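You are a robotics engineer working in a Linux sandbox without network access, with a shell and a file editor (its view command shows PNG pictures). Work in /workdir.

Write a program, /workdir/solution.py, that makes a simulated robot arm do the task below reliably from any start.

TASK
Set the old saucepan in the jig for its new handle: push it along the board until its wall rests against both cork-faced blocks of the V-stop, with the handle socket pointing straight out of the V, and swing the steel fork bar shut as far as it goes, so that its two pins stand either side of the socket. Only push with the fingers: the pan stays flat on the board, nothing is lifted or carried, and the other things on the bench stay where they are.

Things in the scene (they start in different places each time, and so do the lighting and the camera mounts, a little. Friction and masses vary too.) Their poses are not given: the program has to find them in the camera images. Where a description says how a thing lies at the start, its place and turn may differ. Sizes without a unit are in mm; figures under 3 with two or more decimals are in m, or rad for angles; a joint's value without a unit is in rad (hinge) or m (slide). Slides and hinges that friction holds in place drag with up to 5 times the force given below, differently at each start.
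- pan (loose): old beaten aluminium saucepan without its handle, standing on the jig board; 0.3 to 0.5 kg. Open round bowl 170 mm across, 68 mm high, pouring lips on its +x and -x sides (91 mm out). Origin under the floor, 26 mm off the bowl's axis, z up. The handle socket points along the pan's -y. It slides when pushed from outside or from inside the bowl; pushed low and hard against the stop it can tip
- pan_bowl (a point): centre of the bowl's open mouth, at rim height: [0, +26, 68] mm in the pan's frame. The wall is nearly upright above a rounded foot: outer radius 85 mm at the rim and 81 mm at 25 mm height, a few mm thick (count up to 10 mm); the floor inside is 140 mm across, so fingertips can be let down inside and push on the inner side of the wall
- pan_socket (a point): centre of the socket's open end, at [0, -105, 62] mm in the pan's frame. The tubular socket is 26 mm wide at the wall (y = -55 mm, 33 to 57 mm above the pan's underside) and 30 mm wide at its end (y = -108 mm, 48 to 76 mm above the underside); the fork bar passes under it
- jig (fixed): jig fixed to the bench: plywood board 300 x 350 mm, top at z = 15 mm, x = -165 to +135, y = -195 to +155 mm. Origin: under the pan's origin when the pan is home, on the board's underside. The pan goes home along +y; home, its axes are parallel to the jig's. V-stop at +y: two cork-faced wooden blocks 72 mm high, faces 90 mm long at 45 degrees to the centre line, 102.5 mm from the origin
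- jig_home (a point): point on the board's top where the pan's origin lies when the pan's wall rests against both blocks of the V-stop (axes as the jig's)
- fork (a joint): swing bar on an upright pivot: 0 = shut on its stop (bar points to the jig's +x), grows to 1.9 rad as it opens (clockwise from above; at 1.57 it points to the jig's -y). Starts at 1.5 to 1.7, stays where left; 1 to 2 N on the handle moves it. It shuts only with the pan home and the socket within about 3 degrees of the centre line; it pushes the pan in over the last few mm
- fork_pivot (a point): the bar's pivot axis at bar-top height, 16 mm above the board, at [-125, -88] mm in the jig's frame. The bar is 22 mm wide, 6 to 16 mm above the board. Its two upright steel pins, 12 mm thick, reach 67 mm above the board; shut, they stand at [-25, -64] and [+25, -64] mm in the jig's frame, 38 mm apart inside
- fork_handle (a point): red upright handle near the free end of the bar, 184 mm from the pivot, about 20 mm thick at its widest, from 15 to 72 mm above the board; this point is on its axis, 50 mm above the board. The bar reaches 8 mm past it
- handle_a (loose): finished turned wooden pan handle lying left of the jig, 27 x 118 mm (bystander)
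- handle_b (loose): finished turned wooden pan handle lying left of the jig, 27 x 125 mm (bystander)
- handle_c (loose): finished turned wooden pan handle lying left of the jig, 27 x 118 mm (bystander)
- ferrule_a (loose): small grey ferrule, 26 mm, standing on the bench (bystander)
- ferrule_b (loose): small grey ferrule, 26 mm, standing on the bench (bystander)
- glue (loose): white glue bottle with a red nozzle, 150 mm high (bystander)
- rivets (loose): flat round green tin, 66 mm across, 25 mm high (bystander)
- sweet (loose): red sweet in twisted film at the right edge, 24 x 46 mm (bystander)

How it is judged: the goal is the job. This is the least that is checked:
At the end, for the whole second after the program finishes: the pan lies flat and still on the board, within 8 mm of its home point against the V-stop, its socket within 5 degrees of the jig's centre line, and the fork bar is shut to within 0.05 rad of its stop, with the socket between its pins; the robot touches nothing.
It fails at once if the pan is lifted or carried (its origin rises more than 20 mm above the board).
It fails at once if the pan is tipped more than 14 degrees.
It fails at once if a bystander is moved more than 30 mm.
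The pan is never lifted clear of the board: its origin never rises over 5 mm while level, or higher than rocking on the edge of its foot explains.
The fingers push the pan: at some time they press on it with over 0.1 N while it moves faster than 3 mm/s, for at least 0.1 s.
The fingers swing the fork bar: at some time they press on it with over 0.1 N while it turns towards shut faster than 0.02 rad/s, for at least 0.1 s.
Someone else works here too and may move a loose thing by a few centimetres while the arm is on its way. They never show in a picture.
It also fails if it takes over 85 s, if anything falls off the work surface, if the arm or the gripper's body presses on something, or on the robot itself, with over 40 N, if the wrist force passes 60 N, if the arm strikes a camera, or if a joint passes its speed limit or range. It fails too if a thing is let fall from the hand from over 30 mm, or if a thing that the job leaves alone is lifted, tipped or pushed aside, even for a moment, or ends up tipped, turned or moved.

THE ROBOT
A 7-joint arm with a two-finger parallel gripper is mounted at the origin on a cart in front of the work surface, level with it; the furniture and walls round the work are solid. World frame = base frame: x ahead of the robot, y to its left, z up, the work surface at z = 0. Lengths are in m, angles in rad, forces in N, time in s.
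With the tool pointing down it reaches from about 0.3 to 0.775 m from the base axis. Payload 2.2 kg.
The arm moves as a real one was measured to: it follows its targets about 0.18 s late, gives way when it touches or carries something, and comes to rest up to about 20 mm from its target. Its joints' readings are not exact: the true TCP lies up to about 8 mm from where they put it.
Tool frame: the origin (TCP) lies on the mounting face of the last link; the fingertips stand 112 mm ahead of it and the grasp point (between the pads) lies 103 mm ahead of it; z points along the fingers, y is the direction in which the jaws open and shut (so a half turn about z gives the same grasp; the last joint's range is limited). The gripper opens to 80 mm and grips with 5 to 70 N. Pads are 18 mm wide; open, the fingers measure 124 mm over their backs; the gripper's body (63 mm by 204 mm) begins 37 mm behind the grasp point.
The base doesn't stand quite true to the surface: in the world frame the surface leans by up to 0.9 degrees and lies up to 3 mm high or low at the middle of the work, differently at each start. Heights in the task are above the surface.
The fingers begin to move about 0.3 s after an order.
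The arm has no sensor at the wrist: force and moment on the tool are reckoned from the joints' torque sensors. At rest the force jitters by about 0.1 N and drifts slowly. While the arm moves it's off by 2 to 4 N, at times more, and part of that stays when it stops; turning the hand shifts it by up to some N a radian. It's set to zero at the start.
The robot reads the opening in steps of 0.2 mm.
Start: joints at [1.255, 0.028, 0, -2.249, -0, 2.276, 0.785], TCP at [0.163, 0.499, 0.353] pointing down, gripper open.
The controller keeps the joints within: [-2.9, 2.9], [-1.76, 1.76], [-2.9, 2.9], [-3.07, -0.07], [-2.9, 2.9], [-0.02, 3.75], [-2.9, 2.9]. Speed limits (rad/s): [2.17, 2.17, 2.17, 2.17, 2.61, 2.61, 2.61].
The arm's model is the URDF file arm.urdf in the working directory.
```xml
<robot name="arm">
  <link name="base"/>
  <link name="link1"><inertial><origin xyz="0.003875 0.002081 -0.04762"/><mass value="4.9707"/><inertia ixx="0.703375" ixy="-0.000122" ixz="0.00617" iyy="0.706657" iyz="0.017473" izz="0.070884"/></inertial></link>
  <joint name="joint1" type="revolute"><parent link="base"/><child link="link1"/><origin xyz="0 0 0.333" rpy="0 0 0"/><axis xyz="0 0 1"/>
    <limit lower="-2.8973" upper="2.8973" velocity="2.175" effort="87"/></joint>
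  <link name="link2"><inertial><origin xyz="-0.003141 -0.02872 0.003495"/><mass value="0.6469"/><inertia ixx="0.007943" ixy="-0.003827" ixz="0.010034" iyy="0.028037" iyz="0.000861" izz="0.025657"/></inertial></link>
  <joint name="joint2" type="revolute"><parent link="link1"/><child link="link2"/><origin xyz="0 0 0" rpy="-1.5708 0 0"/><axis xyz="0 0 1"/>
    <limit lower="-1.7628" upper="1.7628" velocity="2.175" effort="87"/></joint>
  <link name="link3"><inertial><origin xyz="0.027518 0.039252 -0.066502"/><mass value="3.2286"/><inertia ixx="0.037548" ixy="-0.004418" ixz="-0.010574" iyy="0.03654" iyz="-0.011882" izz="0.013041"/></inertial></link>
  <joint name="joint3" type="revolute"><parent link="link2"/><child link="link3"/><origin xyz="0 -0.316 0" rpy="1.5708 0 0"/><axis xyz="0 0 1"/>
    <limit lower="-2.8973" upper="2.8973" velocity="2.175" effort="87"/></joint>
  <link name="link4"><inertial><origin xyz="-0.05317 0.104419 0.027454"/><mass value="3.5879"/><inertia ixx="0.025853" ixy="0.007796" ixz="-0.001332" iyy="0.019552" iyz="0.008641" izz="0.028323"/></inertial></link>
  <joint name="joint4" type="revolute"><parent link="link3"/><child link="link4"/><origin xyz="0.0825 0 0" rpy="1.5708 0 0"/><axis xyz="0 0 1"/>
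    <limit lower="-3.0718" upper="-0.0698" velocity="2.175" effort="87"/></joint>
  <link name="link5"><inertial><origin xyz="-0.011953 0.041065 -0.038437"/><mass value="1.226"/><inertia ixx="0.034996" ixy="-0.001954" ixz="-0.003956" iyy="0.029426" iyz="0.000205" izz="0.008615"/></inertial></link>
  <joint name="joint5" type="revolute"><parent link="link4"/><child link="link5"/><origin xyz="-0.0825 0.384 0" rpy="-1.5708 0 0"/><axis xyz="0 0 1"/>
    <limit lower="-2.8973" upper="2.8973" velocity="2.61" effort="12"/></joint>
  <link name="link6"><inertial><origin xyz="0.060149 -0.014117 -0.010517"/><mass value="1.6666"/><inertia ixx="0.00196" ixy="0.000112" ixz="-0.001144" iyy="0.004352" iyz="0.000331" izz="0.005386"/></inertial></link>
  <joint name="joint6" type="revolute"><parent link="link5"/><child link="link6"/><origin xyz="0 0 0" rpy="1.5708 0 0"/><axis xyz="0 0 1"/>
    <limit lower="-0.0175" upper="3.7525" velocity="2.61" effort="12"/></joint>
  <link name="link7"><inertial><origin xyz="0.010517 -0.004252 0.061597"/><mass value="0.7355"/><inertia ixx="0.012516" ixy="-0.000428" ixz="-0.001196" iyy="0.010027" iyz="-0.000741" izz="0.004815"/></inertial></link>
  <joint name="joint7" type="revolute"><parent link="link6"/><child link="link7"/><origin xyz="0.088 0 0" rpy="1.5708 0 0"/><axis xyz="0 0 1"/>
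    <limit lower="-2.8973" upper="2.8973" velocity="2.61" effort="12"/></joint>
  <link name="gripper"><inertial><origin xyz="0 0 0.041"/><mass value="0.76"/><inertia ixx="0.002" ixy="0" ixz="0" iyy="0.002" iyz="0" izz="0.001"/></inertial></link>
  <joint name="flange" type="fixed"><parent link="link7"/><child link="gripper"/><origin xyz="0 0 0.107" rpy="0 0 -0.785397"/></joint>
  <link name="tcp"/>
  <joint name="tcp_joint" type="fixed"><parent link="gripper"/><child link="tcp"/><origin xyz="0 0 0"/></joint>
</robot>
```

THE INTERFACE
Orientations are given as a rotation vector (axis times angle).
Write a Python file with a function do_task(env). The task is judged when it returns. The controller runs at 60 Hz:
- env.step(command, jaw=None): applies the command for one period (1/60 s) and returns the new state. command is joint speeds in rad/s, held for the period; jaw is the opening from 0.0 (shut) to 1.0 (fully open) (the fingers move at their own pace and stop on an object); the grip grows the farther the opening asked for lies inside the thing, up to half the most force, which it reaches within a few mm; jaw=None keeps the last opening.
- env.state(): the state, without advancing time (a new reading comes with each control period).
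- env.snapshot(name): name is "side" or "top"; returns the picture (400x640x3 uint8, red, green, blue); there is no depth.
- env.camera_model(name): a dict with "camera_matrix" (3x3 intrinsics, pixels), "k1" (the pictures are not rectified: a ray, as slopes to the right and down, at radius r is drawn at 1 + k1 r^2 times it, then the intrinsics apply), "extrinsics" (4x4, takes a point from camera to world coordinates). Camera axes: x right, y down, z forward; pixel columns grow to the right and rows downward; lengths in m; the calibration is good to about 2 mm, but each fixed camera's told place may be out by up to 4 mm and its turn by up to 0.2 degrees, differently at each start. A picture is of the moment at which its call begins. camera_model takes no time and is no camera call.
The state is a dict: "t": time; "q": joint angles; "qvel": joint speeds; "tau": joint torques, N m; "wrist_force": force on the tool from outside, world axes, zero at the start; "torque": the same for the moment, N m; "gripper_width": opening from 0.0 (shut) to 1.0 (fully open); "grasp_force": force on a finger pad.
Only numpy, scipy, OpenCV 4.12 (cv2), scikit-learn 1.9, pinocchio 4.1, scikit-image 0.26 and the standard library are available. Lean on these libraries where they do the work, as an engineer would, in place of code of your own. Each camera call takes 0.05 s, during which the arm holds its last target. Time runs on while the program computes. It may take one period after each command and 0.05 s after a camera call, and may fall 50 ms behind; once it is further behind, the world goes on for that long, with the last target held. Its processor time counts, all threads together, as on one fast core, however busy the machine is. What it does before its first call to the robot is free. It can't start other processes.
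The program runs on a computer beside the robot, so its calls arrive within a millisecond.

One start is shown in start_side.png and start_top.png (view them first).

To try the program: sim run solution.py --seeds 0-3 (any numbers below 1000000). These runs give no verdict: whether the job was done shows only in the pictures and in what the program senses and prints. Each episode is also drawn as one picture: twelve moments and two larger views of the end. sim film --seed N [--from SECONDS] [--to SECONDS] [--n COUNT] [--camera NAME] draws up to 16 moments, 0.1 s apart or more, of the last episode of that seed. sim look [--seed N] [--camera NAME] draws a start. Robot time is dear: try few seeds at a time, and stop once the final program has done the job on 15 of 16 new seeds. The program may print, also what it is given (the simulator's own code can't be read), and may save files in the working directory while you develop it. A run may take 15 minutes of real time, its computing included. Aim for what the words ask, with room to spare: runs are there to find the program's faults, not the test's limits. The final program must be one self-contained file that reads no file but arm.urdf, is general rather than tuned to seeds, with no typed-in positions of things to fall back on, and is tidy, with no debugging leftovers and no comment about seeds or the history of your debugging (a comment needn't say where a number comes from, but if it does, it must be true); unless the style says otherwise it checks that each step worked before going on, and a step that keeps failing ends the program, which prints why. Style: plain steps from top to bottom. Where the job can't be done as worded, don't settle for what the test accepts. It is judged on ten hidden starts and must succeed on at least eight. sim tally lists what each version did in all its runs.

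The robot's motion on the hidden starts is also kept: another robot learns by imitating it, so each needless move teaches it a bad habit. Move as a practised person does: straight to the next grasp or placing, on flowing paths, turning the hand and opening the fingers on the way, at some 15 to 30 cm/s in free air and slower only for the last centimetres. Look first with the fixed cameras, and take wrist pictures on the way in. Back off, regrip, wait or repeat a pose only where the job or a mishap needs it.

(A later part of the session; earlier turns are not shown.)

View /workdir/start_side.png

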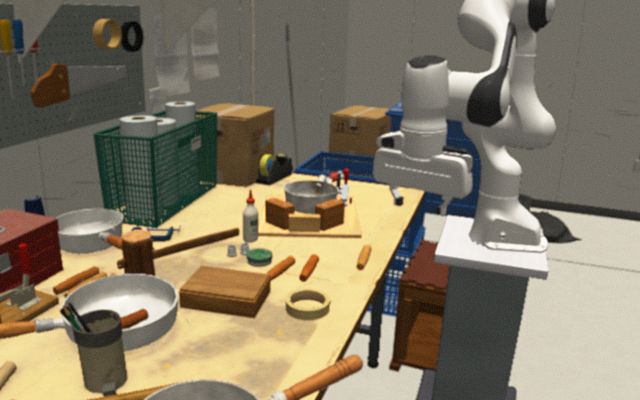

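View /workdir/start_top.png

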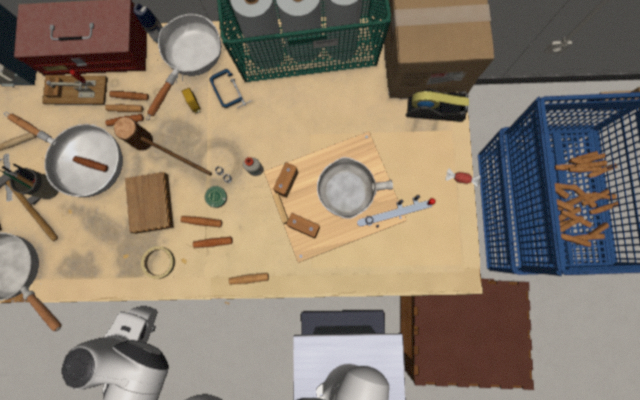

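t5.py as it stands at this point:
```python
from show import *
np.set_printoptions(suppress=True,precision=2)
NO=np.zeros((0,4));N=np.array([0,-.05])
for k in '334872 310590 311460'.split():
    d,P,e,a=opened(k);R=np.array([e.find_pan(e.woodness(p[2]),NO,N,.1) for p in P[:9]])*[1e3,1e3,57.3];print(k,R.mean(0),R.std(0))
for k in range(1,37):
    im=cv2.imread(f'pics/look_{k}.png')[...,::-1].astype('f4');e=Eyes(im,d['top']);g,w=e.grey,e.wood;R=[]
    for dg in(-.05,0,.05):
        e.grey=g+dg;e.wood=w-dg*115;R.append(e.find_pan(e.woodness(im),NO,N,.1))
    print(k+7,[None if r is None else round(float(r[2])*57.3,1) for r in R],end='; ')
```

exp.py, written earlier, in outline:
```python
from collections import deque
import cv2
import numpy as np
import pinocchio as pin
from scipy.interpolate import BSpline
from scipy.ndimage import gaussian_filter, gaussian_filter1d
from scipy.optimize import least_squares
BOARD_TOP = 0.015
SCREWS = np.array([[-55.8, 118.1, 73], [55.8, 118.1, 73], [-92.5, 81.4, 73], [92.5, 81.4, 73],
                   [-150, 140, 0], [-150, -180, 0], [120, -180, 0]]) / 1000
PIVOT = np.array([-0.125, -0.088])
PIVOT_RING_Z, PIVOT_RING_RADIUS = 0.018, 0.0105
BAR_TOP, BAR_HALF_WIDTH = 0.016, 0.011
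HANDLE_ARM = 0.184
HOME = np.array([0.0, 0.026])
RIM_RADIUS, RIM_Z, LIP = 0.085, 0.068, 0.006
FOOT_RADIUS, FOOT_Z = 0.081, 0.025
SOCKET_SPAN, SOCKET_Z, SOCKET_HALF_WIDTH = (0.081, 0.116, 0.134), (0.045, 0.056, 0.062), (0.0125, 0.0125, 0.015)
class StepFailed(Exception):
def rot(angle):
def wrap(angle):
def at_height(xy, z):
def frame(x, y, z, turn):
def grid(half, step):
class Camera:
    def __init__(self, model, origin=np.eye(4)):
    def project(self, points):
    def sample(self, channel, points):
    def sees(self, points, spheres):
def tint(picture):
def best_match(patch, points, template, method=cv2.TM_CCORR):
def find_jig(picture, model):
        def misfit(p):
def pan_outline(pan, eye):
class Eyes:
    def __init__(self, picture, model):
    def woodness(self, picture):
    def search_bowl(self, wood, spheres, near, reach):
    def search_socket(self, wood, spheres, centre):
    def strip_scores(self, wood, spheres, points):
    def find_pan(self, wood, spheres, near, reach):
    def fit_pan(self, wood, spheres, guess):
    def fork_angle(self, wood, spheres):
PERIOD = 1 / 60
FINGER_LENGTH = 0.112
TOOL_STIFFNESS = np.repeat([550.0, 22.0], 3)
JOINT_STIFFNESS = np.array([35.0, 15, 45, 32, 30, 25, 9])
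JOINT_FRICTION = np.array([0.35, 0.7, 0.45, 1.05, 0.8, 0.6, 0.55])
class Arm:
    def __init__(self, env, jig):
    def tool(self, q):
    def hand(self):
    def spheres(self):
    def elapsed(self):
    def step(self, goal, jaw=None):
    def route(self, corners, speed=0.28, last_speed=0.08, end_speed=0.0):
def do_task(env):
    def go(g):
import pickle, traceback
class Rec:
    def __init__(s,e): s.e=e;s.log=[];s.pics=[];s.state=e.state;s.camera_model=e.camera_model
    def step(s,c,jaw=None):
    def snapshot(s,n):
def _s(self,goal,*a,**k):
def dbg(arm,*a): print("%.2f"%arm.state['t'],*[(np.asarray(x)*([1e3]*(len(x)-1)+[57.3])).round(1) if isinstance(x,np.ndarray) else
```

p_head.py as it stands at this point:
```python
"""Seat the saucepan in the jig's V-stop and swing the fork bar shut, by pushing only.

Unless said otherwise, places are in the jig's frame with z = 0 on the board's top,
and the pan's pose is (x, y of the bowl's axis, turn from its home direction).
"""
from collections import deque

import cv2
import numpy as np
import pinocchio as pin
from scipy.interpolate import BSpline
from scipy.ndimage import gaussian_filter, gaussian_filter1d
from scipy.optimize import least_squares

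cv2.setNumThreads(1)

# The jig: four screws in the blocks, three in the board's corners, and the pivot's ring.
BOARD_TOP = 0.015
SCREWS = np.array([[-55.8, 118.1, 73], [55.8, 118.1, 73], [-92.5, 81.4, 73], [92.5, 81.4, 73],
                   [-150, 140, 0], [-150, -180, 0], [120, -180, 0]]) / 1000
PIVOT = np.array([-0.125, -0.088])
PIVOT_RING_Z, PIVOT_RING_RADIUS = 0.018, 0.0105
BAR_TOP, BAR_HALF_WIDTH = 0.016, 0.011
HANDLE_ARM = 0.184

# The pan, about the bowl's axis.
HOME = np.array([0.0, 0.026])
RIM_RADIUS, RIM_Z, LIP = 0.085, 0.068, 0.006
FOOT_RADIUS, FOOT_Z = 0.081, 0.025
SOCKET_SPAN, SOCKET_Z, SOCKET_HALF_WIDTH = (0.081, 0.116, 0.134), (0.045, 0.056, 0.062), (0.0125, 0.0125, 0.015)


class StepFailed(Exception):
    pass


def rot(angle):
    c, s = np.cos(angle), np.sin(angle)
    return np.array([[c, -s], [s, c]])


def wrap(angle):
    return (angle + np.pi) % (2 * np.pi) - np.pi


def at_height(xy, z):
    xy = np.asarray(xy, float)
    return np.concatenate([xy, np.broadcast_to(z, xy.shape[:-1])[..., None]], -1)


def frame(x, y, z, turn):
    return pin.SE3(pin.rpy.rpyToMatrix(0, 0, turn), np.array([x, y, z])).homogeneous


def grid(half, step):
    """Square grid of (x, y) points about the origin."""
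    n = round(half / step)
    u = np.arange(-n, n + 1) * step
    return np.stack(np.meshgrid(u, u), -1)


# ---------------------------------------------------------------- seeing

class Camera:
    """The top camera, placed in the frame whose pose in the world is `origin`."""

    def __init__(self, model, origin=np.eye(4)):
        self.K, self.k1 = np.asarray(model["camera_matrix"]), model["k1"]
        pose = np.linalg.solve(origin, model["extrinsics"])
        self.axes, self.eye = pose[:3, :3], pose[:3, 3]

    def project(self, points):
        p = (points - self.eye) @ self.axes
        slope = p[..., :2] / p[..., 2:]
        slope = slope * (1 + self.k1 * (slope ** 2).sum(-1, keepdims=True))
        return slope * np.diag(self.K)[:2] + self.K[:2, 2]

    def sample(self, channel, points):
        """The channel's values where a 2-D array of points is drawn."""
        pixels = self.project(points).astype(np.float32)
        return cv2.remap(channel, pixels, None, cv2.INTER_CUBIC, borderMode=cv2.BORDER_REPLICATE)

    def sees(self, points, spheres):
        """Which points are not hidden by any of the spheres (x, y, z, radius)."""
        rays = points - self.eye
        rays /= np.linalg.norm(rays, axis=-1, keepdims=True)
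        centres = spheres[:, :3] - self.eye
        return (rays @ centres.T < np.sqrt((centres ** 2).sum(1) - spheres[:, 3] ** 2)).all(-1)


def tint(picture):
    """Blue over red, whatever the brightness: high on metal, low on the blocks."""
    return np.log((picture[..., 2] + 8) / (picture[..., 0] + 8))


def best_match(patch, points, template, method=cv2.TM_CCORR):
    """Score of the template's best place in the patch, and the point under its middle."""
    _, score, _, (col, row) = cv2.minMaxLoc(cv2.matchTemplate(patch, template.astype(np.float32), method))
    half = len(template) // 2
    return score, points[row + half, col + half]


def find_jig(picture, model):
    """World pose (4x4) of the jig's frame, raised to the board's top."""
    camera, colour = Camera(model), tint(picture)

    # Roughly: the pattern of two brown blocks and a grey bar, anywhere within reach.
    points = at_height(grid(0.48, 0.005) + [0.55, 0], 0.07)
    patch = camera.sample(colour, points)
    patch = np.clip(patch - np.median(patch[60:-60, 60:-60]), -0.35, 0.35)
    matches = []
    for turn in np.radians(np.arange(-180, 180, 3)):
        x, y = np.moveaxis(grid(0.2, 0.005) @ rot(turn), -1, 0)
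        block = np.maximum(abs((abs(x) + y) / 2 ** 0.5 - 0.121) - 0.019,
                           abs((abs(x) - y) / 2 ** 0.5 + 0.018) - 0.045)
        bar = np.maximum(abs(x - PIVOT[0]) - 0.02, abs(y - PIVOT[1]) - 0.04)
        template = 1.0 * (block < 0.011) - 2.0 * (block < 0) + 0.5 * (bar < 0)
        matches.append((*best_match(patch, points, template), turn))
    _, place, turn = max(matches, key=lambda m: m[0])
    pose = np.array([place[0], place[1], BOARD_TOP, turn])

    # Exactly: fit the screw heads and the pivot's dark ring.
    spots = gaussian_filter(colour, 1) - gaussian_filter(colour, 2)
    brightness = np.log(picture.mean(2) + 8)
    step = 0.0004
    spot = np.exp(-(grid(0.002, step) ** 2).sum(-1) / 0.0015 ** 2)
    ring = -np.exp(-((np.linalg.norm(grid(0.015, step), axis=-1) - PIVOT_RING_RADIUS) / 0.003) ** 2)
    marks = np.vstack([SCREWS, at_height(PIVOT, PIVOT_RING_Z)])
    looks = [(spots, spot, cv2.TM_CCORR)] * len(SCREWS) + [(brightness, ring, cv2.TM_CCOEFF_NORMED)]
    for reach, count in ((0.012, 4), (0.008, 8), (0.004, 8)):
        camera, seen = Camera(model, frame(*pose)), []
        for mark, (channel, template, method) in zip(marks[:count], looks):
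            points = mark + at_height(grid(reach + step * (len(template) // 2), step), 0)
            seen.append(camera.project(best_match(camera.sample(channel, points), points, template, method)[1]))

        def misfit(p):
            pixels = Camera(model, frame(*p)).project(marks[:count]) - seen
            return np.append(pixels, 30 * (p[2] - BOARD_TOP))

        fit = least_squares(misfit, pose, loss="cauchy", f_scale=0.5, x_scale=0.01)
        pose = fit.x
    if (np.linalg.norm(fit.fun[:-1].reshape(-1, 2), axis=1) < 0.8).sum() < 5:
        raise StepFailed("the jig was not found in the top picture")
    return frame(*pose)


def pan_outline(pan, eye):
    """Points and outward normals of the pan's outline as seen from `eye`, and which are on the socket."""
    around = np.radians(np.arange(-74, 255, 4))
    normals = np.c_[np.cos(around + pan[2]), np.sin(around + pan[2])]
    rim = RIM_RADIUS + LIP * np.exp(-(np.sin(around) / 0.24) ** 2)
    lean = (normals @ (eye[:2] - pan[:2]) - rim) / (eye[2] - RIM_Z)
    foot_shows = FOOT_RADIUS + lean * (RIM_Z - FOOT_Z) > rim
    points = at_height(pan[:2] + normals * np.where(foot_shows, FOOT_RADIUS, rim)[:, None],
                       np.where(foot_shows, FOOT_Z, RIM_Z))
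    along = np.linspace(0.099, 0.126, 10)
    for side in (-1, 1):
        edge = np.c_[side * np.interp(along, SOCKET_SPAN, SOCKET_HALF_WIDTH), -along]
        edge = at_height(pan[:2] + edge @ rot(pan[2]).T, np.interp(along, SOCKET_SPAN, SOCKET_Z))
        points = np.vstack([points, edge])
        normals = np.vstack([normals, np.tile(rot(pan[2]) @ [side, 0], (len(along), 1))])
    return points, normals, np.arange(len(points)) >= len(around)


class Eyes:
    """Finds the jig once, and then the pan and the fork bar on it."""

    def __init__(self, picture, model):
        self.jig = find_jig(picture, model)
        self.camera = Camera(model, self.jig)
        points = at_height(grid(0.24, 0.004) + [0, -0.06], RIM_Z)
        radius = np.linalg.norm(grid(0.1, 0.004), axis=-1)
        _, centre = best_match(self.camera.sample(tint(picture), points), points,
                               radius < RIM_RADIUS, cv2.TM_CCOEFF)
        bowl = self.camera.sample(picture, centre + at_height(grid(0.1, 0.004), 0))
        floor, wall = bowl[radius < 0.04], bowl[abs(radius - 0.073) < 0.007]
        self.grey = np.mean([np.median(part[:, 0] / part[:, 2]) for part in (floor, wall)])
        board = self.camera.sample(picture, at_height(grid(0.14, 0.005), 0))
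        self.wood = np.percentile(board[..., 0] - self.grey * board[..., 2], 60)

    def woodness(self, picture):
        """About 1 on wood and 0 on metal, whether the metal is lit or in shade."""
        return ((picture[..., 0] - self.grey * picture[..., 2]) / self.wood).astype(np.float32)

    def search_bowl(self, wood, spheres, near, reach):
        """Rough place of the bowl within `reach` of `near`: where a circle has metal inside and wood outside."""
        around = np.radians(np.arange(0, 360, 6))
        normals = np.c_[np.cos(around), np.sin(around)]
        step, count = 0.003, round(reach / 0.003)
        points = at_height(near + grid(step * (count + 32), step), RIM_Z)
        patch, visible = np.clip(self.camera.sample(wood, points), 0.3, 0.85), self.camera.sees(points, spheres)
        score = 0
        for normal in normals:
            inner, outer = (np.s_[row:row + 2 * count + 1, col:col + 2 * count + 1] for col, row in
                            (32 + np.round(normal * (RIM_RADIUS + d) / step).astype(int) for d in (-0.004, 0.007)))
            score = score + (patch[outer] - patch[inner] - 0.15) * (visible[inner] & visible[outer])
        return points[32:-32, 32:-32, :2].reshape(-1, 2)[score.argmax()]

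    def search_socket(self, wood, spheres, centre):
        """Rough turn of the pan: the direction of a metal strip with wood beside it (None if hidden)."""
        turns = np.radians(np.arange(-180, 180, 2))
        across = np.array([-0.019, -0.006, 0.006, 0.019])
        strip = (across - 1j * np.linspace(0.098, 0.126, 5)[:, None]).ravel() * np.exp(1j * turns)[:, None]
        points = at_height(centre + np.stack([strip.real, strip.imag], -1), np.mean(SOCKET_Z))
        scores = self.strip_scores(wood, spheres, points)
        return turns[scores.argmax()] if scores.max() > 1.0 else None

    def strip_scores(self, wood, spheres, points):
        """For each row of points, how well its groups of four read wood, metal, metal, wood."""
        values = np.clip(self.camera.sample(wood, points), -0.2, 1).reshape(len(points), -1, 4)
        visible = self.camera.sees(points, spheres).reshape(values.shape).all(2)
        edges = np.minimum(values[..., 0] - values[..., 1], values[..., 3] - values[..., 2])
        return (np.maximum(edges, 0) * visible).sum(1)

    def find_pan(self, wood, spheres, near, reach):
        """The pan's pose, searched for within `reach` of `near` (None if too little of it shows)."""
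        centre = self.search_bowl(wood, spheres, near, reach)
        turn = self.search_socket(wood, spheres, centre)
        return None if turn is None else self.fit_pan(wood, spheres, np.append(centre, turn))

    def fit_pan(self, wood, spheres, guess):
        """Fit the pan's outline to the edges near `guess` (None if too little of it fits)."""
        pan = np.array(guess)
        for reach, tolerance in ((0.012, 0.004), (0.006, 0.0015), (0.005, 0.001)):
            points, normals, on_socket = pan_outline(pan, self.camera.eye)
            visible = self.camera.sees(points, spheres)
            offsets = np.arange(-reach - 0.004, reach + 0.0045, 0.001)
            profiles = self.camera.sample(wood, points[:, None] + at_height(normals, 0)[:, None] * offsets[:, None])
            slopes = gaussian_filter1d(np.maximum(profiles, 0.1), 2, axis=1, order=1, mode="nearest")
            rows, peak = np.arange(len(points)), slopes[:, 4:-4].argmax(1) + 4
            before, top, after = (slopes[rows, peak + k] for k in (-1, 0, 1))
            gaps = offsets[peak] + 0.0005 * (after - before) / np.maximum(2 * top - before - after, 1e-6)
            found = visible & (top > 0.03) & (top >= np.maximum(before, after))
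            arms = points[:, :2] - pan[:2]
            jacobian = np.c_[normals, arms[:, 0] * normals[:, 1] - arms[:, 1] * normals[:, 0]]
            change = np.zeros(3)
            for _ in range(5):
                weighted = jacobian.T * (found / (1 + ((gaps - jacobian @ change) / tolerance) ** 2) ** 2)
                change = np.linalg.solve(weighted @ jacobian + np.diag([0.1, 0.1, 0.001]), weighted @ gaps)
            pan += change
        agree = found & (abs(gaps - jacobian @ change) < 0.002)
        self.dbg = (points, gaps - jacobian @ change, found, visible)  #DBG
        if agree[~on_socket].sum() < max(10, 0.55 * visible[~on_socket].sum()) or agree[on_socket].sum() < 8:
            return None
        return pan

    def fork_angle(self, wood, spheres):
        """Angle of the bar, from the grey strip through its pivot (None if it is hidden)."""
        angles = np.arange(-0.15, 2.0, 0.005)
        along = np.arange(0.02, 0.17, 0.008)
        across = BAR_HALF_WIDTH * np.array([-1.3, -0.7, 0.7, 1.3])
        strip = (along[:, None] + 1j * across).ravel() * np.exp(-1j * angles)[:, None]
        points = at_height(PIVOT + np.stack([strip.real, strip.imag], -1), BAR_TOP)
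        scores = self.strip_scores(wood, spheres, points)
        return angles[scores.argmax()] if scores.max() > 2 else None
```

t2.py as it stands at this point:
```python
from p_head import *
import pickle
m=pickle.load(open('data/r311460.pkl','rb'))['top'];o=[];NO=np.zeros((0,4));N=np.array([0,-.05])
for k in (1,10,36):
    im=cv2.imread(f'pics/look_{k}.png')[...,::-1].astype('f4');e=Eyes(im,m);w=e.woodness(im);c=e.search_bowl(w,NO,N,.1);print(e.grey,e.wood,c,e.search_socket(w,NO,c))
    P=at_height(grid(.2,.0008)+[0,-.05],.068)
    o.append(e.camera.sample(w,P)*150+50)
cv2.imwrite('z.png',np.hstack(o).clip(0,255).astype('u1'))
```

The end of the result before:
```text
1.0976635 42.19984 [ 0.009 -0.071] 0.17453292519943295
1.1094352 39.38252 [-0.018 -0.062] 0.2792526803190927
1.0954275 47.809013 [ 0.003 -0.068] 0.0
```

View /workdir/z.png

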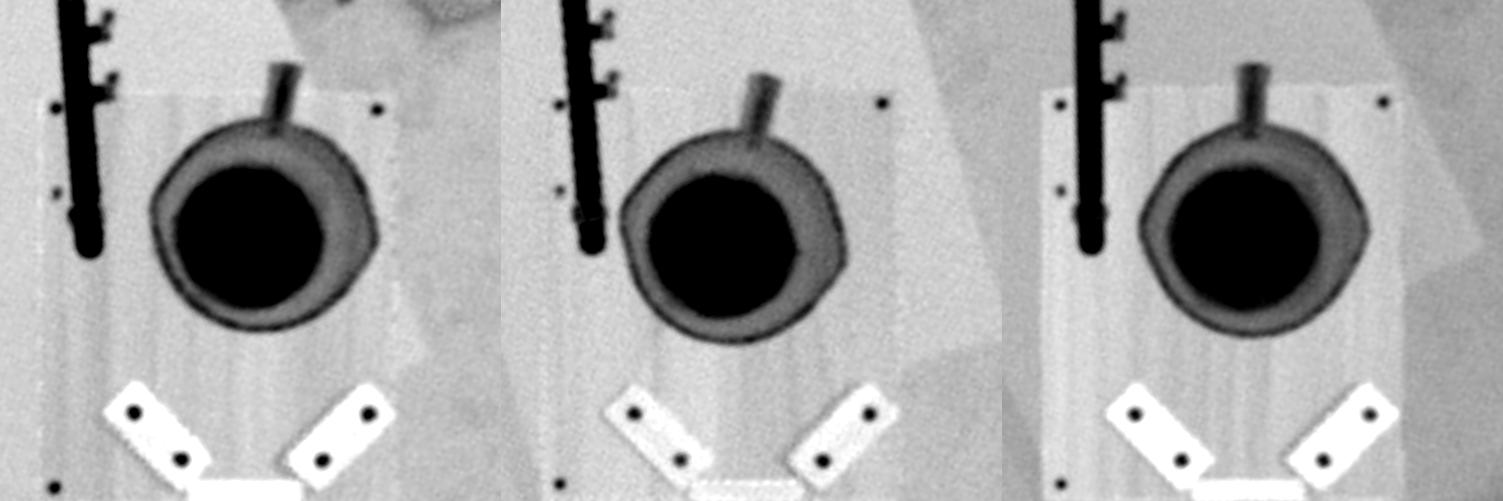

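```bash
cd /workdir; python - <<'E'
s=open('p_head.py').read()
s=s.replace('''            jacobian = np.c_[normals, arms[:, 0] * normals[:, 1] - arms[:, 1] * normals[:, 0]]
            change = np.zeros(3)''','''            # The fourth unknown is the socket's apparent width, which depends on the light.
            jacobian = np.c_[normals, arms[:, 0] * normals[:, 1] - arms[:, 1] * normals[:, 0], on_socket]
            change[:3] = 0''').replace("np.diag([0.1, 0.1, 0.001])","np.diag([0.1, 0.1, 0.001, 1])").replace("pan += change","pan += change[:3]").replace("pan = np.array(guess)\n","pan, change = np.array(guess), np.zeros(4)\n")
s=s.replace("HANDLE_ARM = 0.184\n","PINS = np.array([[0.1, 0.024], [0.15, 0.024]])  # from the pivot, with the bar shut\nHANDLE_ARM = 0.184\n")
s=s.replace('''def at_height(''','''def placed(pose, local):
    """Where the point `local` lies when its frame has the pose (or poses) x, y, turn."""
    pose = np.asarray(pose)
    c, s = np.cos(pose[..., 2]), np.sin(pose[..., 2])
    return pose[..., :2] + np.stack([c * local[0] - s * local[1], s * local[0] + c * local[1]], -1)


def at_height(''',1)
open('p_head.py','w').write(s)
E
cat > p_job.py <<'E'


# ---------------------------------------------------------------- planning

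PUSH_Z, CLEAR_Z, HIGH_Z = 0.042, 0.105, 0.17  # fingertips: pushing, over the jig, over the glue bottle
SHUT_JAW, NARROW_JAW, OPEN_JAW = 0.0, 0.5, 1.0
AIM_TURN = np.radians(0.4)  # the pins swing in on arcs, which leaves a little more room towards +x
# Places of the hand in the pan's frame. The beaten wall takes the open fingers a little off centre.
ENTRY, STEER_TOUCH = np.array([0.007, 0.018]), np.array([0.007, 0.031])
DRAG_TOUCH = 0.052
BESIDE_SOCKET, SOCKET_TOUCH = np.array([-0.048, -0.107]), np.array([-0.027, -0.111])
SWING_CENTRE = np.array([0.0, 0.028])  # the pan turns about this point when its socket is pushed sideways


def steering(pan, facing, sharpest):
    """Heading (0 is +y) and turn per metre that bring the pan onto the centre line just before it is home."""
    left = HOME[1] - pan[..., 1]
    heading = np.arctan(pan[..., 0] / np.maximum((left - 0.012) / 1.6, 0.008))
    heading = np.clip(heading, facing - 0.75, facing + 0.75)
    bend = (AIM_TURN - pan[..., 2]) / np.maximum((left - 0.012) / 2, 0.007)
    return heading, np.clip(bend, -sharpest, sharpest)


def steering_miss(pans):
    """How far (m) a gently steered push would leave each pan off line as it nears the V."""
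    pans = np.array(pans)
    miss = np.maximum(0, pans[:, 1] - HOME[1] + 0.045)
    for _ in range(70):
        heading, bend = steering(pans, pans[:, 2], 12)
        pans += 0.003 * np.c_[-np.sin(heading), np.cos(heading), bend] * (pans[:, 1:2] < HOME[1] - 0.02)
    return miss + np.maximum(0, abs(pans[:, 0]) - 0.008) + 0.1 * np.maximum(0, abs(pans[:, 2]) - 0.06)


def room_around(points, fork):
    """Distance from points to the nearest upright part of the jig: blocks, pins and handle."""
    x, y = abs(points[..., 0]), points[..., 1]
    across, along = abs((x + y) / 2 ** 0.5 - 0.121) - 0.019, abs((x - y) / 2 ** 0.5 + 0.018) - 0.045
    room = np.hypot(np.maximum(across, 0), np.maximum(along, 0)) + np.minimum(np.maximum(across, along), 0)
    for post, radius in ((PINS[0], 0.006), (PINS[1], 0.006), ((HANDLE_ARM, 0), 0.01)):
        room = np.minimum(room, np.linalg.norm(points - placed([*PIVOT, -fork], post), axis=-1) - radius)
    return room


def room_for_pan(pans, fork):
    """Distance from the pan to the jig's upright parts, to the open bar and to overhanging the board."""
    return np.minimum.reduce([room_around(pans[..., :2], fork) - RIM_RADIUS - LIP / 2,
                              room_around(placed(pans, (-0.009, -0.128)), fork) - 0.007,
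                              room_around(placed(pans, (0.009, -0.128)), fork) - 0.007,
                              room_around(placed(pans, (0, -0.105)), fork) - 0.014,
                              pans[..., 0] + 0.034, 0.085 - pans[..., 0], pans[..., 1] + 0.15])


def swing_poses(pan, swing, count=16):
    """Poses of the pan, and x, y, turn of the hand, while the socket is pushed round by `swing`."""
    turns = pan[..., 2:] + swing * np.linspace(0, 1, count)
    about = np.broadcast_to(placed(pan, SWING_CENTRE)[..., None, :], turns.shape + (2,))
    pans = at_height(placed(at_height(about, turns), -SWING_CENTRE), turns)
    side = [np.sign(swing), 1]
    places = np.concatenate([placed(pans[..., :1, :], BESIDE_SOCKET * side), placed(pans, SOCKET_TOUCH * side)], -2)
    first, last = turns.flat[0], turns.flat[-1]
    return pans, at_height(places, np.linspace(jaw_turn(first), jaw_turn(last), count + 1))


def jaw_turn(turn):
    """The like turn of the hand, half turns apart, that the last joint can reach."""
    return min((turn + 1.7) % np.pi - 1.7, 1.25)


def plan_pan(pan, fork):
    """Cheapest way to ready the pan for the push home: (where to drag it or None, swing of its socket or 0)."""
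    if steering_miss([pan])[0] == 0:
        return None, 0
    places = np.vstack([pan[:2], np.mgrid[-0.015:0.07:0.015, -0.115:-0.02:0.015].reshape(2, -1).T])
    starts = at_height(places, pan[2])
    drags = np.linalg.norm(places - pan[:2], axis=1)
    wanted = np.minimum(0.012, room_for_pan(pan, fork) + np.linspace(0, 0.02, 16))
    cramp = np.maximum(0, wanted - room_for_pan(np.linspace(pan, starts, 16, axis=1), fork)).max(1)
    drag_cost = drags + 0.3 * (drags > 0) + 100 * cramp
    swings, costs = [0], [drag_cost + 100 * steering_miss(starts)]
    for end in np.radians([-20, -10, 0, 10, 20]):
        for swing in (end - pan[2], end - pan[2] + 2 * np.pi * np.sign(pan[2])):
            if 0.3 < abs(swing) < 3.8:
                pans, hands = swing_poses(starts, swing)
                fingers = np.minimum(*(room_around(placed(hands, (x, 0)), fork) for x in (-0.01, 0.01))) - 0.011
                cramp = np.maximum(0, wanted - room_for_pan(pans, fork)).max(1) + np.maximum(0, 0.012 - fingers).max(1)
                miss = steering_miss(at_height(pans[:, -1, :2], end))
                swings.append(swing)
                costs.append(drag_cost + 0.2 + 0.05 * abs(swing) + 0.1 * abs(end) + 100 * (cramp + miss))
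    best, place = np.unravel_index(np.argmin(costs), np.shape(costs))
    plan_pan.cost = np.min(costs)  #DBG
    return (places[place] if place else None), swings[best]


def is_seated(pan):
    return np.linalg.norm(pan[:2] - HOME) < 0.003 and abs(pan[2] - AIM_TURN) < np.radians(1.8)


# ---------------------------------------------------------------- the job

class Surprise(Exception):
    """The pan is not where the move in hand needs it."""


def look_for_pan(arm, eyes, near=(0.02, -0.05), reach=0.11):
    spheres = arm.spheres()
    return eyes.find_pan(eyes.woodness(arm.env.snapshot("top")), spheres, np.array(near[:2]), reach)


def stand_back_and_look(arm, eyes):
    """Lift the hand out of the camera's way, no farther than it takes to see the pan and the bar."""
    for view in ([0.02, 0.05, 0.14], [-0.05, 0.3, 0.22]):
        corners = [[*arm.goal[:2], CLEAR_Z, arm.goal[3]]] if arm.goal[2] < CLEAR_Z - 0.01 else []
        for goal in arm.route(corners + [[*view, arm.goal[3]]], last_speed=0.2):
            arm.step(goal)
        spheres, wood = arm.spheres(), eyes.woodness(arm.env.snapshot("top"))
        pan, fork = eyes.find_pan(wood, spheres, np.array([0.02, -0.05]), 0.11), eyes.fork_angle(wood, spheres)
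        dbg(arm, "stand back", pan, fork)  #DBG
        if pan is not None and fork is not None:
            return pan, fork
    raise StepFailed("the pan or the fork bar cannot be seen")


def way_to(arm, x, y, turn):
    """Corners of a path that goes over everything and lets the fingers down at x, y."""
    here, corners = arm.goal, []
    back = here[:2] - [x, y]
    if here[2] < CLEAR_Z - 0.01:
        corners.append([*here[:2], CLEAR_Z, here[3]])
    elif here[2] > HIGH_Z and np.linalg.norm(back) > 0.2:
        corners.append([*([x, y] + 0.09 * back / np.linalg.norm(back)), HIGH_Z, turn])
    return corners + [[x, y, CLEAR_Z, turn], [x, y, PUSH_Z, turn]]


def reach_to_pan(arm, eyes, pan, spot, turn, jaws, slack):
    """Let the fingers down at `spot` in the pan's frame, following the pan by eye by up to `slack`.

    `jaws` are the openings on the way and on arrival. Returns the pan's pose as last seen.
    """
    place, seen, shift, next_look = placed(pan, spot), pan, np.zeros(2), 0
    in_bowl = arm.goal[2] < RIM_Z and max(np.linalg.norm(arm.goal[:2] - pan[:2]), np.linalg.norm(spot)) < 0.07
    free_force = arm.force[2]
    for goal in arm.route([[*place, PUSH_Z, turn]] if in_bowl else way_to(arm, *place, turn)):
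        away = np.linalg.norm(goal[:2] - place)
        if away < 0.18 and goal[2] > RIM_Z and arm.state["t"] > next_look:
            next_look = arm.state["t"] + 0.3
            found = look_for_pan(arm, eyes, seen, 0.06)
            dbg(arm, "reach", found)  #DBG
            seen = seen if found is None else found
            if np.linalg.norm(placed(seen, spot) - place) > slack:
                raise Surprise
        shift += 0.12 * (placed(seen, spot) - place - shift)
        arriving = away < 0.02 and goal[2] < CLEAR_Z - 0.015
        arm.step(goal + [*shift, 0, 0], jaws[1] if arriving else jaws[0])
        if not arriving:
            free_force = arm.force[2]
        elif arm.force[2] - free_force > 7:
            dbg(arm, "BUMP")  #DBG
            raise Surprise
    return seen


def drag_pan(arm, eyes, pan, place):
    """Slide the pan to `place` without turning it, pushing on the inside of its wall."""
    way = (place - pan[:2]) / np.linalg.norm(place - pan[:2])
    turn = jaw_turn(np.arctan2(-way[0], way[1]))
    reach_to_pan(arm, eyes, pan, rot(-pan[2]) @ way * 0.015, turn, (NARROW_JAW, NARROW_JAW), 0.008)
    for goal in arm.route([[*(place + DRAG_TOUCH * way), PUSH_Z, turn]], 0.07, 0.07):
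        arm.step(goal)
    for goal in arm.route([arm.goal + [*(-0.01 * way), 0.004, 0]], end_speed=0.06):
        arm.step(goal)
    return np.append(place, pan[2])


def swing_socket(arm, eyes, pan, swing):
    """Turn the pan by pushing its socket round with the shut fingers."""
    spot, turn = BESIDE_SOCKET * [np.sign(swing), 1], jaw_turn(pan[2])
    pan = reach_to_pan(arm, eyes, pan, spot, turn, (SHUT_JAW, SHUT_JAW), 0.012)
    pans, hands = swing_poses(pan, swing)
    for goal in arm.route(np.insert(hands[1:], 2, PUSH_Z, axis=1), 0.13):
        arm.step(goal)
    release = rot(pans[-1, 2]) @ [-0.008 * np.sign(swing), 0]
    for goal in arm.route([arm.goal + [*release, 0.006, 0]], end_speed=0.06):
        arm.step(goal)
    return np.append(pans[-1, :2], wrap(pans[-1, 2]))


def push_home(arm, eyes, pan):
    """Push the pan into the V with both open fingers inside its wall, steering by eye. Returns its pose."""
    pan = reach_to_pan(arm, eyes, pan, ENTRY, pan[2], (NARROW_JAW, OPEN_JAW), 0.06)
    held = np.append(-STEER_TOUCH, pan[2] - arm.goal[3])  # the pan's pose in the hand's frame
    take_up = STEER_TOUCH[1] - ENTRY[1]
    seen_at = arm.state["t"]
    next_look, motion, free_force = seen_at + 0.2, np.zeros(3), arm.force.copy()
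    while True:
        if arm.state["t"] > next_look:
            next_look, hand = arm.state["t"] + 0.25, arm.hand()
            found = look_for_pan(arm, eyes, placed(hand[[0, 1, 3]], held), 0.03)
            if found is not None:
                held, seen_at = np.append((found[:2] - hand[:2]) @ rot(hand[3]), found[2] - hand[3]), arm.state["t"]
                held[1] = min(held[1], -0.024)
            dbg(arm, "push", found, held, list(map(float, (arm.force - free_force).round(1))), round(arm.state["gripper_width"], 2))  #DBG
        facing = arm.goal[3]
        pan = np.append(placed(arm.goal[[0, 1, 3]], held), facing + held[2])
        left = HOME[1] - pan[1]
        if left - abs(pan[0]) < -0.0025:
            break
        if arm.state["t"] - seen_at > 1.5 or abs(facing) > 1.3 or np.linalg.norm(arm.force - free_force) > 15:
            raise Surprise
        dt, speed = arm.elapsed(), np.clip(1.3 * left, 0.012, 0.05)
        heading, bend = (facing, 0) if take_up > 0 else steering(pan, facing, 20)
        motion += min(1, 12 * dt) * (speed * np.array([-np.sin(heading), np.cos(heading), bend]) - motion)
        take_up -= np.linalg.norm(motion[:2]) * dt
        facing += motion[2] * dt
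        arm.step(np.array([*(pan[:2] + motion[:2] * dt - rot(facing) @ held[:2]), PUSH_Z, facing]), OPEN_JAW)
    for _ in range(12):  # the arm is this far behind its target
        arm.step(arm.goal)
    found = look_for_pan(arm, eyes, HOME, 0.03)
    dbg(arm, "seated", found, list(map(float, (arm.force - free_force).round(1))))  #DBG
    for goal in arm.route([arm.goal + [*(rot(arm.goal[3]) @ [0, -0.012]), 0.003, 0]], end_speed=0.06):
        arm.step(goal, NARROW_JAW)
    if found is None:
        raise Surprise
    return found


def seat_pan(arm, eyes, pan, fork):
    """Bring the pan against both blocks with its socket on the centre line."""
    for _ in range(5):
        try:
            place, swing = plan_pan(pan, fork)
            dbg(arm, "plan", pan, place if place is None else list(map(float, place.round(3))), round(swing * 57.3), fork)  #DBG
            if place is not None:
                pan = drag_pan(arm, eyes, pan, place)
            if swing:
                pan = swing_socket(arm, eyes, pan, swing)
                dbg(arm, "predicted", pan)  #DBG
            pan = push_home(arm, eyes, pan)
        except Surprise:
            pan = look_for_pan(arm, eyes)
            dbg(arm, "SURPRISE", pan)  #DBG
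            if pan is None:
                pan, fork = stand_back_and_look(arm, eyes)
        if is_seated(pan):
            return
    raise StepFailed("the pan would not settle straight in the V")


def behind_handle(angle, sense):
    """Hand pose whose finger sides touch the handle at bar angle `angle`; sense is +1 to shut, -1 to open."""
    return np.array([*placed([*PIVOT, -angle], (HANDLE_ARM, -0.019 * sense)), PUSH_Z, -angle])


def reach_to_fork(arm, fork, sense):
    x, y, _, turn = behind_handle(fork + 0.09 * sense, sense)
    for goal in arm.route(way_to(arm, x, y, turn)):
        arm.step(goal, SHUT_JAW)


def swing_fork(arm, end, sense):
    """Push the handle along its arc to the bar angle `end`, or until the bar stops."""
    angle, speed, drag, free_force = -arm.goal[3], 0, 0, arm.force.copy()
    start = angle
    while (angle - end) * sense > 0:
        dt, left = arm.elapsed(), abs(angle - end) * HANDLE_ARM
        limit = 0.06 if abs(angle - start) < 0.12 else np.interp(left, [0.018, 0.04, 0.09, 0.13], [0.02, 0.07, 0.08, 0.17])
        speed = min(speed + 0.5 * dt, limit)
        angle -= sense * speed * dt / HANDLE_ARM
        arm.step(behind_handle(angle, sense))
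        push = (free_force - arm.force)[:2] @ rot(-angle) @ [0, sense]
        if left > 0.025:
            drag += 0.1 * (push - drag)
        if push > 25 or (left < 0.025 and push > drag + 7):
            break
    dbg(arm, "fork", round(angle, 3), round(drag, 1), round(push, 1))  #DBG
    for goal in arm.route([behind_handle(angle + 0.1 * sense, sense) + [0, 0, 0.004, 0]], end_speed=0.06):
        arm.step(goal)


def set_pan_in_jig(env):
    picture = env.snapshot("top").astype(np.float32)
    eyes = Eyes(picture, env.camera_model("top"))
    arm = Arm(env, eyes.jig)
    pan, fork = eyes.find_pan(eyes.woodness(picture), arm.spheres(), np.array([0.02, -0.05]), 0.11), eyes.fork_angle(eyes.woodness(picture), arm.spheres())
    if pan is None or fork is None:
        raise StepFailed("the pan or the fork bar was not found in the top picture")

    for _ in range(3):
        if not is_seated(pan) and fork > 0.15:
            if fork < 1.2:
                reach_to_fork(arm, fork, -1)
                swing_fork(arm, 1.55, -1)
                pan, fork = stand_back_and_look(arm, eyes)
            seat_pan(arm, eyes, pan, fork)

        reach_to_fork(arm, fork, 1)
        found = look_for_pan(arm, eyes)
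        dbg(arm, "before fork", found)  #DBG
        if found is not None and not is_seated(found) and fork > 0.15:
            pan = found
            continue
        swing_fork(arm, -0.06, 1)

        pan, fork = stand_back_and_look(arm, eyes)
        if fork < 0.03 and np.linalg.norm(pan[:2] - HOME) < 0.004 and abs(pan[2]) < np.radians(4):
            return
    raise StepFailed("the fork bar would not shut round the socket")


def do_task(env):
    try:
        set_pan_in_jig(env)
        print("Done: the pan is in the V and the fork bar is shut.")
    except StepFailed as reason:
        print("Stopped:", reason)
E
cat > mk.sh <<'E'
cat p_head.py p_arm.py p_job.py p_dev.py > exp.py
cat p_head.py p_arm.py p_job.py | grep -v '#DBG' > solution.py
E
sh mk.sh; python t5.py | tr ';' '\n' | grep -c None
cat > t6.py <<'E'
from exp import *
import time
for p in [(50,-63,47,1.6),(34,-56,-90,1.56),(-2,-83,174,1.51),(31,-42,-34,1.6),(36,-49,-84,1.6),(57,-60,-40,1.56),(21,-73,125,1.64),(47,-71,-55,1.51),(-2,-36,27,1.65),(14,-66,-41,1.61),(52,-63,-2,1.58),(7,-41,93,1.54),(2,-50,-171,1.61),(3,-63,81,1.67),(-1,-65,-123,1.54),(10,-54,106,1.59),(-24,-70,-15,1.53),(0,25,4,1.6),(4,19,-41,1.6),(0,-38,180,1.5),(-20,-85,90,1.5),(55,-40,0,1.5)]:
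    t=time.time();plan_pan.cost=0;a,b=plan_pan(np.array(p[:3])/[1e3,1e3,57.3],p[3]);print(p,a,round(b*57.3),round(plan_pan.cost,2),round(time.time()-t,3))
E
python t6.py
```

```text
2
(50, -63, 47, 1.6) None 0 0 0.002
(34, -56, -90, 1.56) None 90 0.28 0.018
(-2, -83, 174, 1.51) None -154 0.37 0.03
(31, -42, -34, 1.6) None 0 0 0.002
(36, -49, -84, 1.6) None 84 0.27 0.017
(57, -60, -40, 1.56) None 30 0.27 0.017
(21, -73, 125, 1.64) None -125 0.31 0.02
(47, -71, -55, 1.51) None 55 0.25 0.017
(-2, -36, 27, 1.65) None 0 0 0.002
(14, -66, -41, 1.61) None 0 0 0.002
(52, -63, -2, 1.58) None 0 0 0.002
(7, -41, 93, 1.54) None -93 0.28 0.017
(2, -50, -171, 1.61) [-0.015 -0.07 ] -189 0.69 0.03
(3, -63, 81, 1.67) None -71 0.28 0.017
(-1, -65, -123, 1.54) [ 0.015 -0.055] 123 0.63 0.02
(10, -54, 106, 1.59) None -106 0.34 0.017
(-24, -70, -15, 1.53) None 0 0 0.002
(0, 25, 4, 1.6) [ 0.    -0.025] 0 0.35 0.007
(4, 19, -41, 1.6) [ 0.    -0.055] 0 0.37 0.017
(0, -38, 180, 1.5) [ 0.   -0.07] -180 0.69 0.031
(-20, -85, 90, 1.5) [ 0.    -0.115] 0 0.34 0.017
(55, -40, 0, 1.5) None 0 0.19 0.015
```

```bash
cd /workdir; python - <<'E'
s=open('p_job.py').read()
s=s.replace("    miss = np.maximum(0, pans[:, 1] - HOME[1] + 0.045)\n","    # The push needs a run-up, and a socket that the arm does not hide.\n    miss = np.maximum(0, pans[:, 1] - HOME[1] + 0.045) + 0.1 * np.maximum(0, abs(pans[:, 2] - 0.05) - 0.8)\n")
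open('p_job.py','w').write(s)
E
sh mk.sh; python t5.py | tr ';' '\n' | grep None
sed -i 's/^    P=at_height/    np.set_printoptions(suppress=True,precision=1,linewidth=170);print(e.find_pan(w,NO,N,.1),np.where(e.dbg[2],e.dbg[1]*1e3,np.nan))\n&/' t2.py; python t2.py
```

```text
 17 [12.1, None, None]
 43 [0.2, None, None]
1.0976635 42.19984 [ 0.009 -0.071] 0.17453292519943295
[ 0.  -0.1  0.1] [ 0.5  0.9  0.9  1.4  1.9  0.5  1.6  1.4  1.9  1.   2.   2.3  1.8  1.1  1.4  0.6  0.5  0.1  1.1  0.9  0.1 -0.4  0.4 -0.1 -0.4 -0.5  0.2  0.2 -0.5 -0.5 -0.4 -0.4  0.1
 -0.2 -0.1  0.3  0.5  1.   1.2  1.   1.5  1.   1.2  1.1  0.5  0.2 -0.   0.1  0.2  0.5  0.4 -0.2  0.3  0.1  0.   0.3  0.3  1.1  1.2  2.5  3.   3.7  3.3  3.2  3.6  4.6
  4.8  5.   4.9  4.4  3.9  3.6  3.9  3.7  3.1  3.4  3.3  2.7  2.6  2.   2.   1.8  1.8  0.4  0.  -0.4 -1.3 -1.4 -0.6  0.1  0.3 -0.6  0.2  0.2 -0.1 -0.1  0.  -0.1 -0.2
 -0.2 -0.6  0.   0.5]
1.1094352 39.38252 [-0.  -0.1] 0.2792526803190927
None [ 3.7  3.5  3.2  3.8  3.6  2.9  3.6  4.1  3.2  4.1  3.1  3.7  3.   3.8  4.   3.2  3.1  2.7  2.5  2.4  0.5  0.2  0.8  0.1 -0.2  0.1  0.7  0.6  0.1 -0.6 -1.1 -0.4 -0.5
  0.2 -0.3  0.1  0.1  0.3  0.1 -0.1 -0.2 -0.   0.2  0.7  0.6  0.2 -0.   0.   0.2  0.1 -0.4 -0.3 -0.4 -0.5 -0.  -0.   0.2  0.4 -0.   0.7  1.3  1.7  1.9  1.8  2.8  3.4
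  4.1  3.8  3.8  3.8  3.   3.1  3.5  3.4  3.2  2.6  3.1  2.9  3.   2.6  2.7  3.1  3.5  0.7 -0.1 -0.4 -0.2  1.  -0.   0.8 -0.8 -0.6  0.1 -0.3  0.5  0.3  0.2 -0.2  0.1
 -0.5 -0.2  0.  -0.9]
1.0954275 47.809013 [ 0.  -0.1] 0.0
None [ 2.2  2.2  2.9  2.9  2.8  3.2  3.4  3.1  2.6  2.3  2.7  3.1  3.1  3.3  3.5  3.5  2.7  2.1  1.4  1.7  0.6  0.9  0.9  0.5  0.3 -0.2 -0.2 -0.2 -0.1 -0.2 -0.4 -0.5 -0.7
 -0.2 -0.2  0.1  0.   0.2  0.6 -0.2 -0.1  0.8  0.7  1.   0.8  0.8  0.9  0.6 -0.2  0.2 -0.3 -0.6 -0.  -0.1  0.1 -0.3 -0.1 -0.2  0.   0.6  1.7  2.1  1.7  2.6  2.7  3.8
  3.8  3.9  3.6  2.9  2.4  2.6  3.7  3.6  3.6  3.1  2.8  3.1  2.5  2.5  2.1  2.8  3.5  0.2  0.1 -0.9 -0.2  0.2 -0.2 -0.   0.3 -0.2 -1.1  0.1 -0.2 -0.1 -0.1  0.  -0.3
 -0.8 -0.7  0.3  0.7]
```

```bash
cd /workdir; python - <<'E'
s=open('p_head.py').read()
s=s.replace('''            # The fourth unknown is the socket's apparent width, which depends on the light.
            jacobian = np.c_[normals, arms[:, 0] * normals[:, 1] - arms[:, 1] * normals[:, 0], on_socket]
''','''            # The light makes the socket and the rim look a little wider or narrower: two more unknowns.
            # The rim's can only be told while all of it is in view.
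            whole_rim = ~on_socket & visible.all()
            jacobian = np.c_[normals, arms[:, 0] * normals[:, 1] - arms[:, 1] * normals[:, 0], on_socket, whole_rim]
            gaps -= self.rim_swell * ~on_socket
''').replace("0.001, 1])","0.001, 1, 1])").replace("np.array(guess), np.zeros(4)","np.array(guess), np.zeros(5)")
s=s.replace("            return None\n        return pan\n","            return None\n        self.rim_swell += change[4]\n        return pan\n")
s=s.replace("        self.camera = Camera(model, self.jig)\n","        self.camera = Camera(model, self.jig)\n        self.rim_swell = 0.0\n")
open('p_head.py','w').write(s)
E
sh mk.sh; python t5.py | tr ';' '\n' | grep None; sim run exp.py --seeds 1,2,7 | tee out.txt
```

```text
seed 1: ran (18.14 s, 0.09 s of it while the program computed)
  peaks (forces smoothed over 0.04 s; joint_speed as a share of its limit): {'wrist_N': 12.24, 'joint_speed': 0.39}
  printed:
    0.14 plan [ -8.1 -57.7   5.6] None 0 1.6100000000000017
    2.02 reach [ -8.  -57.7   5.5]
    2.33 reach [ -8.  -57.8   5.5]
    2.64 reach [ -8.  -57.8   5.5]
    2.96 reach [ -8.1 -57.7   5.6]
    3.77 push [ -8.1 -57.8   5.6] [ -9.8 -24.   -0.4] [0.2, 0.2, -1.1] 0.9
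    4.04 push [ -7.3 -53.1   5.9] [ -9.1 -24.    0.4] [-0.5, -1.8, -2.3] 1.0
    4.31 push [ -5.6 -33.    4.9] [ -9.  -24.    0.5] [-1.2, -1.7, -2.4] 1.0
    4.58 push [ -3.3 -25.1   3. ] [ -9.1 -24.    0.8] [-2.2, -2.5, -2.5] 1.0
    4.84 push [ -1.9 -11.7   1.7] [ -9.7 -24.    1. ] [-1.8, -3.0, -0.7] 1.0
    5.11 push [-0.3  3.2  0.9] [-10.  -24.    1.1] [-1.8, -3.2, -0.0] 1.0
    5.38 push [0.1 7.3 0.3] [ -9.9 -24.    1.1] [-1.3, -3.4, 0.7] 1.0
    5.64 push [ 0.2 16.4  0.3] [-10.1 -24.    0.9] [-1.7, -3.1, 0.8] 1.0
    5.91 push [ 0.6 18.4  0.4] [ -9.8 -24.    1. ] [-1.9, -3.2, 0.9] 1.0
    6.17 push [ 0.4 21.1  0.3] [ -9.8 -24.    0.9] [-2.0, -3.5, 1.1] 1.0
    6.44 push [ 0.2 25.7  0.5] [ -9.8 -24.    1. ] [-2.5, -3.1, 0.6] 1.0
    6.86 seated [ 0.1 25.8  0.4] [-2.3, -5.4, 0.9]
    9.91 before fork [ 0.2 26.2  0.4]
    13.39 fork -0.012 1.8 9.1
    15.26 stand back None -0.004999999999999866
    16.69 stand back None -0.004999999999999866
    Stopped: the pan or the fork bar cannot be seen
    log 353969
seed 2: ran (24.22 s, 0.18 s of it while the program computed)
  peaks (forces smoothed over 0.04 s; joint_speed as a share of its limit): {'wrist_N': 14.19, 'joint_speed': 0.3}
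  printed:
    0.13 plan [ 34.3 -56.5 -89.7] None 90 1.5650000000000017
    2.10 reach [ 34.2 -56.5 -89.7]
    2.42 reach [ 34.3 -56.4 -89.7]
    2.73 reach None
    3.03 reach None
    6.83 predicted [ 62.3 -84.3   0. ]
    7.05 reach None
    7.37 reach None
    7.68 reach None
    8.00 reach None
    8.32 reach [ 32.8 -78.8  18. ]
    8.98 push [ 33.7 -79.4  17.7] [ -3.3 -24.   17.6] [0.9, -0.2, -0.9] 0.99
    9.25 push [ 33.4 -79.2  17.7] [ -2.8 -30.   17.8] [0.3, -2.1, 0.9] 1.0
    9.52 push [ 29.2 -70.2  13.6] [ -4.4 -33.5  16.8] [-0.1, -2.8, 2.2] 1.0
    9.78 push [ 20.9 -57.8   8.9] [ -4.2 -33.8  16.7] [0.3, -2.1, 2.0] 1.0
    10.05 push [ 14.1 -44.9   5.8] [ -4.6 -34.   16.7] [-0.1, -2.2, 0.5] 1.0
    10.32 push [  9.1 -33.4   3.3] [ -4.6 -34.1  16.5] [0.2, -2.8, -0.4] 1.0
    10.58 push [  4.7 -20.3   2. ] [ -4.6 -34.8  16.9] [-0.4, -2.9, -0.4] 1.0
    10.85 push [ 1.5 -7.7  0.9] [ -4.7 -34.7  16.8] [0.0, -3.0, -0.2] 1.0
    11.12 push [0.1 3.2 0.1] [ -4.5 -34.9  16.5] [-0.2, -3.4, 0.0] 1.0
    11.38 push [ 0.7  9.9 -0. ] [ -4.3 -34.8  16.3] [-0.8, -3.3, 1.0] 1.0
    11.65 push [ 0.2 14.7  0.4] [ -4.4 -34.9  16.5] [-0.7, -3.3, 0.6] 1.0
    11.92 push [ 0.2 18.9  0.4] [ -4.5 -34.9  16.4] [-0.4, -3.4, 1.2] 1.0
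    12.18 push [ 0.1 20.9  0.5] [ -4.6 -35.2  16.6] [-0.2, -3.5, 1.1] 1.0
    12.45 push [-0.4 24.9  0.6] [ -4.9 -35.4  16.7] [-0.3, -4.3, 1.2] 1.0
    12.77 seated [-0.3 24.8  0.6] [-0.5, -5.7, 1.4]
    15.73 before fork [-0.5 25.5  0.9]
    19.47 fork -0.044 0.6 7.7
    21.28 stand back None 1.3877787807814457e-16
    22.72 stand back None 1.3877787807814457e-16
    Stopped: the pan or the fork bar cannot be seen
    log 317731
seed 7: ran (18.85 s, 0.08 s of it while the program computed)
  peaks (forces smoothed over 0.04 s; joint_speed as a share of its limit): {'wrist_N': 13.21, 'joint_speed': 0.31}
  printed:
    0.13 plan [ 26.7 -67.9 -18.4] None 0 1.6650000000000018
    2.03 reach [ 26.6 -68.  -18.4]
    2.35 reach [ 26.7 -68.  -18.4]
    2.67 reach [ 26.8 -67.9 -18.4]
    2.98 reach [ 26.9 -68.  -18.5]
    3.77 push [ 26.6 -68.1 -18.4] [ -8.5 -24.   -0.2] [-1.1, 0.6, -1.4] 0.9
    4.03 push [ 26.6 -67.7 -18.4] [-10.7 -28.1  -0.4] [-0.8, -1.3, -2.5] 1.0
    4.30 push [ 27.1 -50.7 -15.4] [-11.  -27.9  -0.9] [-0.4, -2.2, -0.5] 1.0
    4.57 push [ 21.1 -40.9  -9.7] [-11.1 -27.7  -1.2] [1.6, -0.7, -1.1] 1.0
    4.83 push [ 14.4 -27.8  -5.6] [-10.9 -28.   -1.7] [0.9, -0.3, -0.7] 1.0
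    5.10 push [  8.6 -15.7  -2.6] [-10.9 -28.4  -2. ] [0.8, -0.7, -0.2] 1.0
    5.37 push [ 3.4 -4.6 -0.5] [-11.  -28.3  -2.1] [-0.3, -1.1, 0.1] 1.0
    5.63 push [1.4 6.6 0.3] [-10.8 -28.3  -2.2] [-0.8, -0.4, 0.0] 1.0
    5.90 push [ 1.2 10.7  0.7] [-10.9 -28.4  -2.1] [-0.3, -1.0, 0.6] 1.0
    6.17 push [ 0.6 16.6  0.6] [-11.  -28.4  -2.1] [-0.4, -1.0, 1.0] 1.0
    6.43 push [ 0.6 19.8  0.5] [-10.8 -28.3  -2.2] [-0.6, -0.8, 1.4] 1.0
    6.70 push [ 0.4 22.   0.4] [-10.8 -28.4  -2.2] [0.0, -1.1, 2.1] 1.0
    6.97 push [ 0.2 25.6  0.5] [-10.7 -28.7  -2.1] [0.4, -1.8, 2.2] 1.0
    7.23 seated [ 0.2 25.7  0.5] [0.5, -2.9, 3.0]
    10.35 before fork [ 0.2 26.   0.5]
    14.15 fork -0.04 -1.8 5.3
    15.97 stand back None 1.3877787807814457e-16
    17.40 stand back None 1.3877787807814457e-16
    Stopped: the pan or the fork bar cannot be seen
    log 328514
seed 1 drawn, picture: /workdir/pics/film_18_1.png
seed 2 drawn, picture: /workdir/pics/film_18_2.png
seed 7 drawn, picture: /workdir/pics/film_18_7.png
3 run
```

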